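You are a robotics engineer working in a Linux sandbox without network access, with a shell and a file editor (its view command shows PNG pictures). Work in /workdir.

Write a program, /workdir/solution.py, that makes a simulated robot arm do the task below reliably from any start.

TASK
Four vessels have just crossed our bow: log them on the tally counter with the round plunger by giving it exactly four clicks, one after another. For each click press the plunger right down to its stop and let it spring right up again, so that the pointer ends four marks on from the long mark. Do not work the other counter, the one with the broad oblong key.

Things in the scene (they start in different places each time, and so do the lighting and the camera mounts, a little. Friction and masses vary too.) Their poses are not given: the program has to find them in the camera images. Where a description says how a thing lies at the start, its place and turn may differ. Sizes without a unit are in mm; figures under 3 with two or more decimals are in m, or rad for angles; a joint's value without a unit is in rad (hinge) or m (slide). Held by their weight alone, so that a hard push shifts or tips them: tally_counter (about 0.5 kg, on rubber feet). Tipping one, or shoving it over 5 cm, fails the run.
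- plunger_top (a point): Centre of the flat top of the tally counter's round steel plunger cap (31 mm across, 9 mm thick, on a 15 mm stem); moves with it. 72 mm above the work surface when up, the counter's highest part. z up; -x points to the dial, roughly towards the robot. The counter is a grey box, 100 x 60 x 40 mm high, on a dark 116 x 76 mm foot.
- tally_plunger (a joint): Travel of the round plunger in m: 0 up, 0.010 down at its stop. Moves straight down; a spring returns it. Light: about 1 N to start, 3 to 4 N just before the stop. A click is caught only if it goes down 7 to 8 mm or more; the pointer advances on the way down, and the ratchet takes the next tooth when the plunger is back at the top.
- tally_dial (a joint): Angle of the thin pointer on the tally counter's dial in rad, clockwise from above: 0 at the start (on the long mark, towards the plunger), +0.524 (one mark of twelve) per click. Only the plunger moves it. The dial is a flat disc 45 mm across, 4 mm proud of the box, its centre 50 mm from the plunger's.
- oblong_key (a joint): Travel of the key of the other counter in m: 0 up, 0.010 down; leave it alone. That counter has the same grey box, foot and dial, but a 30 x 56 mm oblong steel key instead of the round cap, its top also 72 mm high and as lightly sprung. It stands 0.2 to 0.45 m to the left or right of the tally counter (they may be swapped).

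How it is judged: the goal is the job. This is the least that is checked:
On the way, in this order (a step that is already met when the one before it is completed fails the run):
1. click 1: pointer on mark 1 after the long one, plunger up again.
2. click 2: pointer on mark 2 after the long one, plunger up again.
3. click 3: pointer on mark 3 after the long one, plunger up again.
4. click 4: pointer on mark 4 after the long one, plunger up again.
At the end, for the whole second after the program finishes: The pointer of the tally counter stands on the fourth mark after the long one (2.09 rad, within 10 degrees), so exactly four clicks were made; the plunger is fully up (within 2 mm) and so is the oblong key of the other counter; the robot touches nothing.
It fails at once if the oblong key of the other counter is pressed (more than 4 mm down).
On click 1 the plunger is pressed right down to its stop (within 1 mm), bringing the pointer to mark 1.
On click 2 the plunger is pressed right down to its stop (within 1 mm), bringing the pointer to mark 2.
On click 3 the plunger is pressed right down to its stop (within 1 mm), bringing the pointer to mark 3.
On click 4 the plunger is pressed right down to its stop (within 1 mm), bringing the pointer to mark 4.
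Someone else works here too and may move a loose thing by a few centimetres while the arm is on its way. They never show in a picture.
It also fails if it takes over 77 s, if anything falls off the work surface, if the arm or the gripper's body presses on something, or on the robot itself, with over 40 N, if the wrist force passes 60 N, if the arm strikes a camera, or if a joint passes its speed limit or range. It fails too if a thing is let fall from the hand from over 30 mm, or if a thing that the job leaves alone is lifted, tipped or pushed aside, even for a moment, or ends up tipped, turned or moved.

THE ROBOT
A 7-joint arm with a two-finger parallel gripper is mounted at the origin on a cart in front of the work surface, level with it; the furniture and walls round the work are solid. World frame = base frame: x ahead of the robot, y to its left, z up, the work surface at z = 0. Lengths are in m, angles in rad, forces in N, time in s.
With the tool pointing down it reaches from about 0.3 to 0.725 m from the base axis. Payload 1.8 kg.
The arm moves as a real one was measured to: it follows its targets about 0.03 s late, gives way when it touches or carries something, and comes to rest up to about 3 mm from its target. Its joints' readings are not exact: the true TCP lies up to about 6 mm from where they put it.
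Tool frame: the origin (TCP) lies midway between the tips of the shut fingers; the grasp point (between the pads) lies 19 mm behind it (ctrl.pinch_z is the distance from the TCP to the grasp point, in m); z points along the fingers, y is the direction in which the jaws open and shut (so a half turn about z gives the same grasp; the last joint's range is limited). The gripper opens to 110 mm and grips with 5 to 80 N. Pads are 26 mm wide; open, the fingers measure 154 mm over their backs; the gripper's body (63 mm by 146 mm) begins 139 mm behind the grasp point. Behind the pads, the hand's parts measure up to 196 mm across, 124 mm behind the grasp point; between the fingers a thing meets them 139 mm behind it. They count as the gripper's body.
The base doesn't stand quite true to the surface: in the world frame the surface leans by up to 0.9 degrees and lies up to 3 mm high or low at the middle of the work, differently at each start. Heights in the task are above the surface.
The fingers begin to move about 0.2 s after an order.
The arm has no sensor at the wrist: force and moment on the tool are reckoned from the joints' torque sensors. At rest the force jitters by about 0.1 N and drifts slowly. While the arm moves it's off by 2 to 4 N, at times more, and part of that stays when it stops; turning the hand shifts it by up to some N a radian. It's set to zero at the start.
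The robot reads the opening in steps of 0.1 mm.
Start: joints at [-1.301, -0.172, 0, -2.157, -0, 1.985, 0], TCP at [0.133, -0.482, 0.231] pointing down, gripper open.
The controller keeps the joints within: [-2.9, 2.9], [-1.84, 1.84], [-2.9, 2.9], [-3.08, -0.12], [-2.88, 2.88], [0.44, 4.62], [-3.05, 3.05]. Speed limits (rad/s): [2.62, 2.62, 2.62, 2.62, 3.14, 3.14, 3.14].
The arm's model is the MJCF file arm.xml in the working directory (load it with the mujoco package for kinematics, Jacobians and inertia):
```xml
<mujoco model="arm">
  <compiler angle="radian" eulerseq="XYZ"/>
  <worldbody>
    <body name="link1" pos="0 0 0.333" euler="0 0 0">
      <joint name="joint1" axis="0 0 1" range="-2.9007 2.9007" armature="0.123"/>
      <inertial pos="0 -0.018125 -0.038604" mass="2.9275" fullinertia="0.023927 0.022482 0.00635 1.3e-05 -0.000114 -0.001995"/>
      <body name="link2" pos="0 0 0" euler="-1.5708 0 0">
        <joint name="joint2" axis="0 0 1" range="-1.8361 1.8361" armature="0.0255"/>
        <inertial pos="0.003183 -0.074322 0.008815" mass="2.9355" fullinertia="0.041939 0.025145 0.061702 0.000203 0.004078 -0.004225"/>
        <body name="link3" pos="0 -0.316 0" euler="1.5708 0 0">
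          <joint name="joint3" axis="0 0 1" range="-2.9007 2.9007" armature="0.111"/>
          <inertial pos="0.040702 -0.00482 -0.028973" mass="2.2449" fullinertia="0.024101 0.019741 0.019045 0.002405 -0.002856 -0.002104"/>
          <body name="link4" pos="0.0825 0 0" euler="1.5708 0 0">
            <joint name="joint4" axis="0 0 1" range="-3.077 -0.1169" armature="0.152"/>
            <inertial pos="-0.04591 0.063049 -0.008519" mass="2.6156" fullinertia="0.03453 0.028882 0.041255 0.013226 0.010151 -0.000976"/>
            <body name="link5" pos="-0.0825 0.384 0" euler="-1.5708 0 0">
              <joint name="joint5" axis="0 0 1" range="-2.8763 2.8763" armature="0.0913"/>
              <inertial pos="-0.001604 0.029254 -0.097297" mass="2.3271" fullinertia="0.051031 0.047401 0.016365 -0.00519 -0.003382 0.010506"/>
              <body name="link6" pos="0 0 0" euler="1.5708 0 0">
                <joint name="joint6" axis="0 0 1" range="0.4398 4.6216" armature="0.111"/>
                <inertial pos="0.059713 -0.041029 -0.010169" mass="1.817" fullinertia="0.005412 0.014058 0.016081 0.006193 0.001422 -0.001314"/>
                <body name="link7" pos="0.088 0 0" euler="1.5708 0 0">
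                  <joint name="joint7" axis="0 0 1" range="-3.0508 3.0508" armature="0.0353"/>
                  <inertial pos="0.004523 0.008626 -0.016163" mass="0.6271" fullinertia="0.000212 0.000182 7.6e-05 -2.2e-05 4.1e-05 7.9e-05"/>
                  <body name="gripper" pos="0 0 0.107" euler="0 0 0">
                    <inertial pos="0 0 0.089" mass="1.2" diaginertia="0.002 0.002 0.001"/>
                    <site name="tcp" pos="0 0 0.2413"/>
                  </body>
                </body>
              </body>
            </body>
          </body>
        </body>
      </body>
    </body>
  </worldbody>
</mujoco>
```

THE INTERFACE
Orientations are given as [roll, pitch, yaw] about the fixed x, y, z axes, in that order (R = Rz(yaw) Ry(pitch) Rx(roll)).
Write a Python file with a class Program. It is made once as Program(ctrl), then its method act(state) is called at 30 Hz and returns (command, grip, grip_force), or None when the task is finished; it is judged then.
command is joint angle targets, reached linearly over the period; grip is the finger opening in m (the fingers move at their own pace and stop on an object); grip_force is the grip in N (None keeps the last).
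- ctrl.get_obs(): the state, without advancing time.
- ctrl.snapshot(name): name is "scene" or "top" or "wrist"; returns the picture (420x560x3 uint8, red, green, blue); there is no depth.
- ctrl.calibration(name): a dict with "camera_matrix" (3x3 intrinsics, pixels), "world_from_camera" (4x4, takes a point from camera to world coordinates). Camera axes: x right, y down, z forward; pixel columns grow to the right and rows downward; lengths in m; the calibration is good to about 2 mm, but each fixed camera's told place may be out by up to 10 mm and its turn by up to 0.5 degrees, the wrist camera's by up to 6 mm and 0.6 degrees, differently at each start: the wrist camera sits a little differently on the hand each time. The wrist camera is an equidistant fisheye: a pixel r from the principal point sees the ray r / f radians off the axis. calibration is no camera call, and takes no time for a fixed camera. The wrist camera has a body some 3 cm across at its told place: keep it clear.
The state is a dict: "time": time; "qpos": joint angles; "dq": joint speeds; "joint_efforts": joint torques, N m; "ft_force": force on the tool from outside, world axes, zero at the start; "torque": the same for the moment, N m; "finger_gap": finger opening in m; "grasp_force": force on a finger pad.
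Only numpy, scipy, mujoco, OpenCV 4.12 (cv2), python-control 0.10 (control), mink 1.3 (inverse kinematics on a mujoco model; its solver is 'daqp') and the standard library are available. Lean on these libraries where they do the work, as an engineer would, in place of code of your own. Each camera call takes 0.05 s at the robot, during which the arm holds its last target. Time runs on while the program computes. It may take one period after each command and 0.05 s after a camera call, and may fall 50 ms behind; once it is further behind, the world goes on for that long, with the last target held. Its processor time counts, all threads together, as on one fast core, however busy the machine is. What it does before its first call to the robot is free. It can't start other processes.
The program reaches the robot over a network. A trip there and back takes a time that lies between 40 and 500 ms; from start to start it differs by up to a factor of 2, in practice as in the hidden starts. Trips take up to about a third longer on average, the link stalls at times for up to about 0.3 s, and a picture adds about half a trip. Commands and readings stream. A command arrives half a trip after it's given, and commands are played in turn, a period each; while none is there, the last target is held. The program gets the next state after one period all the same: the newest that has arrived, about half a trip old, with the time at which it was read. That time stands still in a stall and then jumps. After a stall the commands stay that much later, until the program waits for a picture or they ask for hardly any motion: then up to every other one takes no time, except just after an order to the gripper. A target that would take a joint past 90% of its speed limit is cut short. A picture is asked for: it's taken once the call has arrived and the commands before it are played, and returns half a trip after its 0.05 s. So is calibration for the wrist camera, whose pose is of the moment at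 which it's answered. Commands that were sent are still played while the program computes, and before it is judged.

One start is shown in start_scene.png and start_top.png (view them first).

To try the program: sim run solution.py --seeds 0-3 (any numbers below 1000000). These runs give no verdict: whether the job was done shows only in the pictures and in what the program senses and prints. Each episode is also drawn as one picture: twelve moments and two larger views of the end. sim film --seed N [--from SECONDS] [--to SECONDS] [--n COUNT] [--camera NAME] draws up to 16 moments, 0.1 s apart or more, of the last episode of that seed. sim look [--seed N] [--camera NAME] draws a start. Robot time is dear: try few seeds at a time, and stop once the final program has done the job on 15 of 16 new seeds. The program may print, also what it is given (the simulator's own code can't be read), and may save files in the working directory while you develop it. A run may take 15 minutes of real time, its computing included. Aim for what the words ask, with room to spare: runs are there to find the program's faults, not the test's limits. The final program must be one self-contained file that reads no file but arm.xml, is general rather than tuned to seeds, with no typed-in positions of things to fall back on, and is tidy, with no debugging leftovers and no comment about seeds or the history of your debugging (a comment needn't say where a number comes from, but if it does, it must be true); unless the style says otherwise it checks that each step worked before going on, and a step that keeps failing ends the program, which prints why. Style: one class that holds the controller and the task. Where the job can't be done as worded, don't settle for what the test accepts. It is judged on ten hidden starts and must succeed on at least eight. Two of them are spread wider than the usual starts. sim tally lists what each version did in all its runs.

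View /workdir/start_scene.png

View /workdir/start_top.png

```bash
cd /workdir; ls -la; cat arm.xml | head -5; sim --help; nproc; python -V
```

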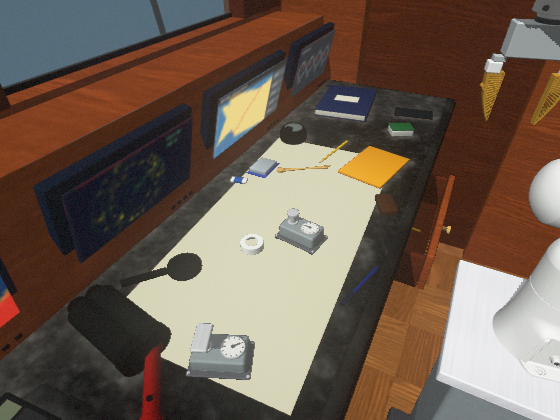

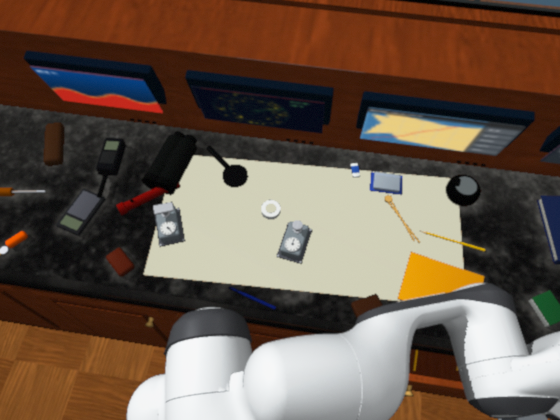

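```text
total 692
drwxr-xr-x  3 agent agent   4096 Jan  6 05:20 .
drwxr-xr-x 23 root  root    4096 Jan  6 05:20 ..
-rw-r--r--  1 agent agent   2519 Jan  1  1970 arm.xml
drwxr-xr-x  2 agent agent   4096 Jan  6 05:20 pics
-rw-r--r--  1 agent agent 385011 Jan  1  1970 start_scene.png
-rw-r--r--  1 agent agent 303261 Jan  1  1970 start_top.png
<mujoco model="arm">
  <compiler angle="radian" eulerseq="XYZ"/>
  <worldbody>
    <body name="link1" pos="0 0 0.333" euler="0 0 0">
      <joint name="joint1" axis="0 0 1" range="-2.9007 2.9007" armature="0.123"/>
usage: sim [-h] {run,look,film,tally} ...

positional arguments:
  {run,look,film,tally}

options:
  -h, --help            show this help message and exit
4
Python 3.13.15
```

```bash
cd /workdir; for c in run look film tally; do sim $c --help; done; sim look --seed 1; sim look --seed 1 --camera wrist; ls pics
```

```text
usage: sim run [-h] [--seeds SEEDS] [--film] program

positional arguments:
  program

options:
  -h, --help     show this help message and exit
  --seeds SEEDS
  --film
usage: sim look [-h] [--seed SEED] [--camera CAMERA]

options:
  -h, --help       show this help message and exit
  --seed SEED
  --camera CAMERA
usage: sim film [-h] [--seed SEED] [--from START] [--to STOP] [--n N]
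                [--camera CAMERA]

options:
  -h, --help       show this help message and exit
  --seed SEED
  --from START
  --to STOP
  --n N
  --camera CAMERA
usage: sim tally [-h] [program]

positional arguments:
  program

options:
  -h, --help  show this help message and exit
picture: /workdir/pics/look_1.png
picture: /workdir/pics/look_2.png
look_1.png
look_2.png
```

View /workdir/pics/look_1.png

View /workdir/pics/look_2.png

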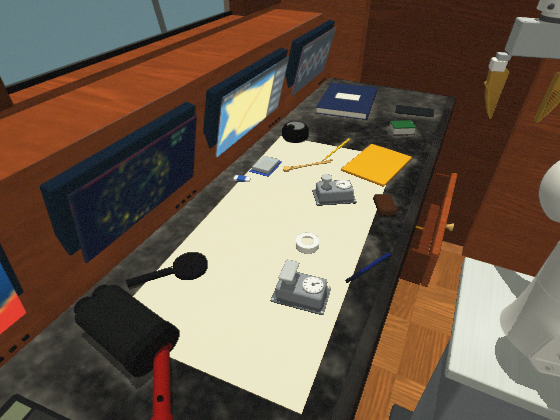

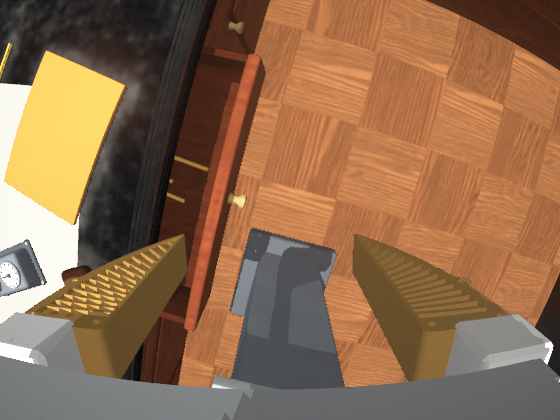

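```bash
cd /workdir; mkdir -p dev data; cat > dev/probe0.py <<'E'
import numpy as np, cv2, pickle, time, os
class Program:
    def __init__(s, ctrl):
        s.c=ctrl
        print([a for a in dir(ctrl) if not a.startswith('_')], ctrl.pinch_z)
        d={}
        for n in ('scene','top','wrist'):
            t=ctrl.get_obs()['time']
            d[n]=(ctrl.snapshot(n),ctrl.calibration(n))
            print(n,t,ctrl.get_obs()['time'],d[n][1])
        d['obs']=ctrl.get_obs(); print(d['obs'])
        k=len(os.listdir('/workdir/data'))
        pickle.dump(d,open(f'/workdir/data/p0_{k}.pkl','wb'))
    def act(s,st): return None
E
sim run dev/probe0.py --seeds 0; ls data pics
for s in 2 3 4 5 6 7 8 9 10 11 12 13; do sim look --seed $s --camera top; done
```

```text
seed 0: ran (2.88 s)
  peaks (forces smoothed over 0.04 s; joint_speed as a share of its limit): {'wrist_N': 0.08, 'joint_speed': 0.0}
  printed:
    ['Unreachable', 'calibration', 'get_obs', 'pinch_z', 'snapshot'] 0.0189
    scene 0.0 0.2667 {'camera_matrix': array([[372.68160949,   0.        , 280.36067674],
           [  0.        , 372.68160949, 218.55133341],
           [  0.        ,   0.        ,   1.        ]]), 'world_from_camera': array([[-0.92230863, -0.23167266,  0.30931306,  0.25399381],
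           [-0.38586974,  0.59607188, -0.7041327 ,  0.57687076],
           [-0.02124452, -0.76878222, -0.63915771,  0.6411479 ],
           [ 0.        ,  0.        ,  0.        ,  1.        ]])}
    top 0.2667 0.7167 {'camera_matrix': array([[475.93618457,   0.        , 284.04325751],
           [  0.        , 475.93618457, 216.00911408],
           [  0.        ,   0.        ,   1.        ]]), 'world_from_camera': array([[ 0.20884418, -0.87005448,  0.44653029, -0.0294827 ],
           [-0.97792844, -0.18284317,  0.10111553, -0.13116245],
           [-0.006331  , -0.45779206, -0.88903675,  1.26512381],
           [ 0.        ,  0.        ,  0.        ,  1.        ]])}
    wrist 0.7167 1.4667 {'camera_matrix': array([[358.66545673,   0.        , 278.56404186],
           [  0.        , 358.66545673, 213.90133494],
           [  0.        ,   0.        ,   1.        ]]), 'world_from_camera': array([[-0.96344911, -0.26144718, -0.05840534,  0.15098514],
           [-0.26788856,  0.93925677,  0.2145517 , -0.55224004],
           [-0.00123633,  0.22235577, -0.97496481,  0.45137053],
           [ 0.        ,  0.        ,  0.        ,  1.        ]])}
    {'time': 1.4667, 'qpos': array([-1.30100636e+00, -1.72445792e-01,  1.98660391e-05, -2.15894757e+00,
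           -1.35727065e-05,  1.98447078e+00,  2.52914322e-06]), 'dq': array([-1.06805290e-03,  3.51146449e-05, -5.90748387e-04, -1.23888578e-03,
            4.33769142e-04,  1.03916938e-03,  1.86846433e-03]), 'joint_efforts': array([ -0.06339108, -27.16013249,  -0.21016341,  26.02009047,
             0.72389505,   2.96465851,  -0.07132074]), 'ft_force': array([ 0.03108195, -0.05060744, -0.01446854]), 'torque': array([-0.02204085, -0.01644183, -0.00756097]), 'grasp_force': 0.0, 'finger_gap': 0.11044799999999999}
1 run
data:
p0_0.pkl

pics:
look_1.png
look_2.png
picture: /workdir/pics/look_3.png
picture: /workdir/pics/look_4.png
picture: /workdir/pics/look_5.png
picture: /workdir/pics/look_6.png
picture: /workdir/pics/look_7.png
picture: /workdir/pics/look_8.png
picture: /workdir/pics/look_9.png
picture: /workdir/pics/look_10.png
picture: /workdir/pics/look_11.png
picture: /workdir/pics/look_12.png
picture: /workdir/pics/look_13.png
picture: /workdir/pics/look_14.png
```

```bash
cd /workdir; python -c "
import cv2,numpy as np
ims=[cv2.imread(f'pics/look_{i}.png')[110:350,60:520] for i in range(3,15)]
cv2.imwrite('pics/m.png',np.vstack([np.hstack(ims[i:i+3]) for i in range(0,12,3)]))
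import pickle
d=pickle.load(open('data/p0_0.pkl','rb'))
a=cv2.resize(d['top'][0][170:290,130:330,::-1],None,fx=5,fy=5,interpolation=cv2.INTER_CUBIC)
b=cv2.resize(d['scene'][0][190:390,160:360,::-1],None,fx=5,fy=5,interpolation=cv2.INTER_CUBIC)
cv2.imwrite('pics/z.png',np.vstack([a,b]))
"
```

View /workdir/pics/m.png

View /workdir/pics/z.png

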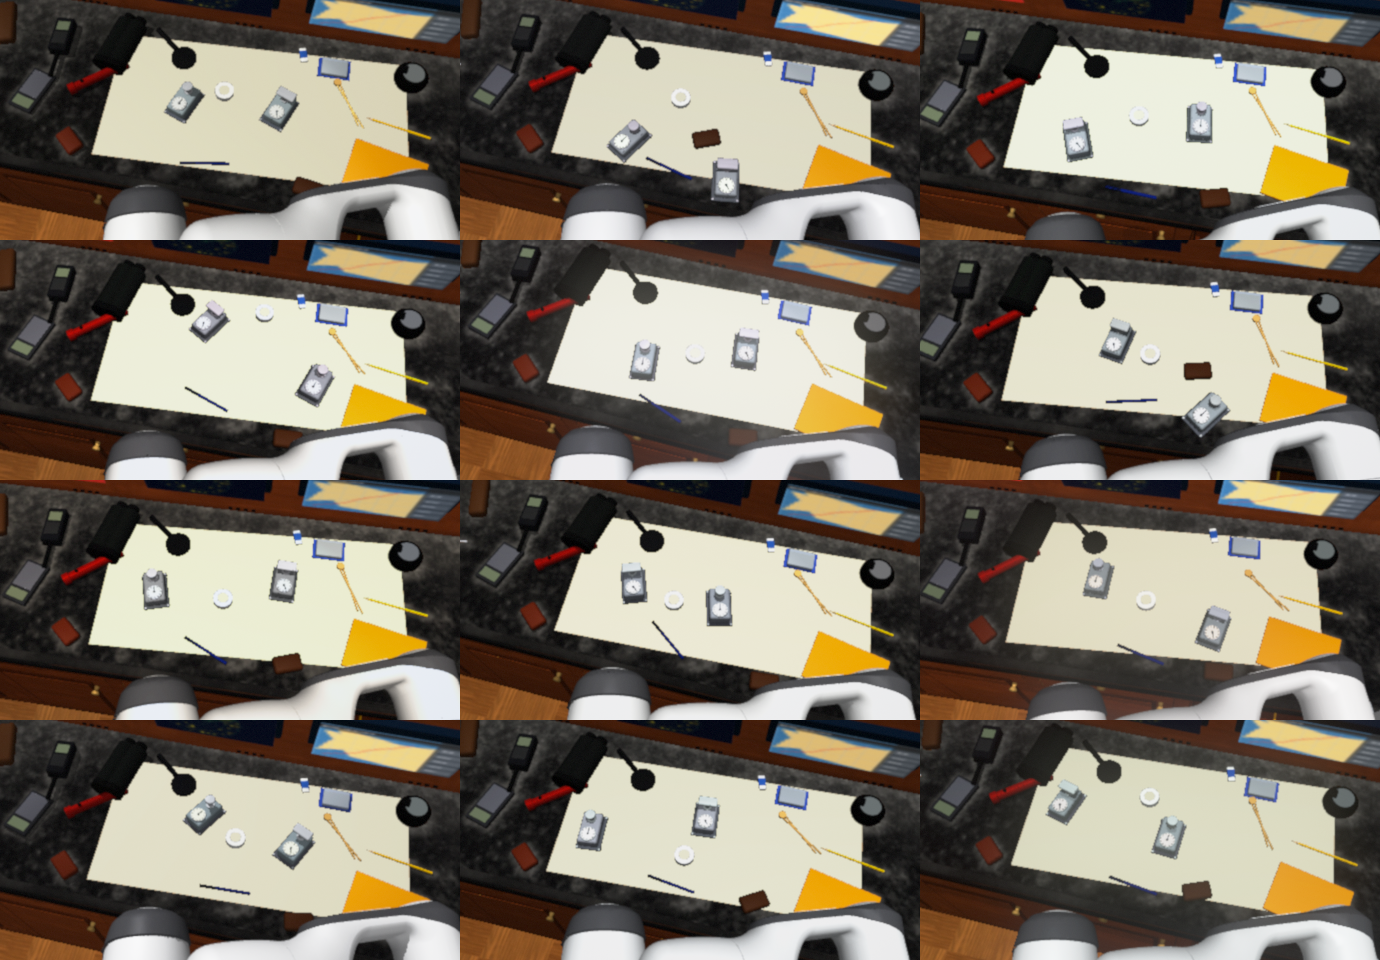

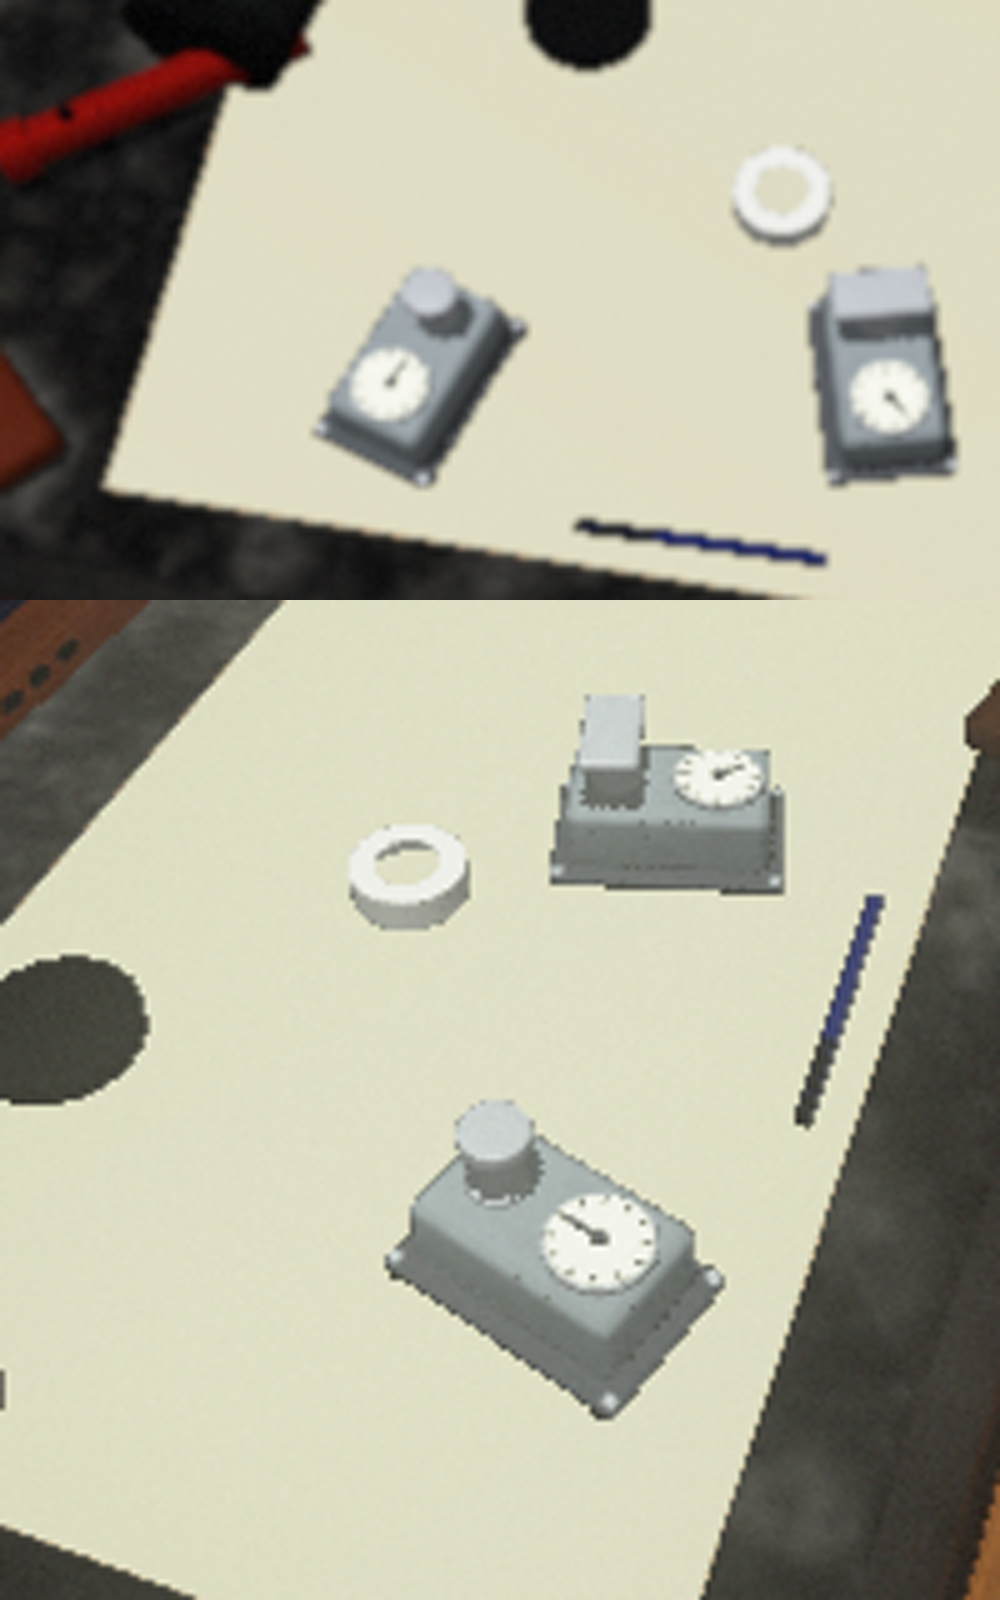

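```bash
cd /workdir; cat > dev/geo.py <<'E'
import cv2,numpy as np,pickle,mujoco
np.set_printoptions(precision=4,suppress=True)
d=pickle.load(open('data/p0_0.pkl','rb'))
m=mujoco.MjModel.from_xml_path('arm.xml');dd=mujoco.MjData(m);dd.qpos[:]=d['obs']['qpos'];mujoco.mj_forward(m,dd)
T=np.eye(4);T[:3,:3]=dd.site_xmat[0].reshape(3,3);T[:3,3]=dd.site_xpos[0]
print(T);print(np.linalg.inv(T)@d['wrist'][1]['world_from_camera'])
def rect(n,z):
    im,c=d[n];K=c['camera_matrix'];W=c['world_from_camera']
    X,Y=np.meshgrid(np.arange(1.0,0.2,-.002),np.arange(.7,-.7,-.002),indexing='ij')
    P=(np.stack([X,Y,X*0+z],-1)-W[:3,3])@W[:3,:3]
    u=P@K.T;u=(u[...,:2]/u[...,2:]).astype('f4')
    o=cv2.remap(im[...,::-1].copy(),u[...,0],u[...,1],cv2.INTER_LINEAR)
    for i in range(0,400,50): cv2.line(o,(0,i),(700,i),(0,255,0));cv2.putText(o,f'{1-i*.002:.1f}',(0,i+12),0,.4,(0,255,0))
    for i in range(0,700,50): cv2.line(o,(i,0),(i,400),(0,255,0));cv2.putText(o,f'{.7-i*.002:.1f}',(i,395),0,.4,(0,255,0))
    return o
cv2.imwrite('pics/z.png',np.vstack([np.hstack([rect('top',0),rect('scene',0)]),np.hstack([d['top'][0][...,::-1],d['scene'][0][...,::-1],np.zeros((420,280,3),'u1')])]))
E
python dev/geo.py
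```

View /workdir/pics/z.png

```text
[[ 0.2666 -0.9638 -0.0005  0.133 ]
 [-0.9638 -0.2666  0.002  -0.4809]
 [-0.002   0.     -1.      0.2304]
 [ 0.      0.      0.      1.    ]]
[[ 0.0014 -0.9754 -0.2204  0.0731]
 [ 1.      0.0016 -0.0009  0.0017]
 [ 0.0012 -0.2204  0.9754 -0.2211]
 [ 0.      0.      0.      1.    ]]
```

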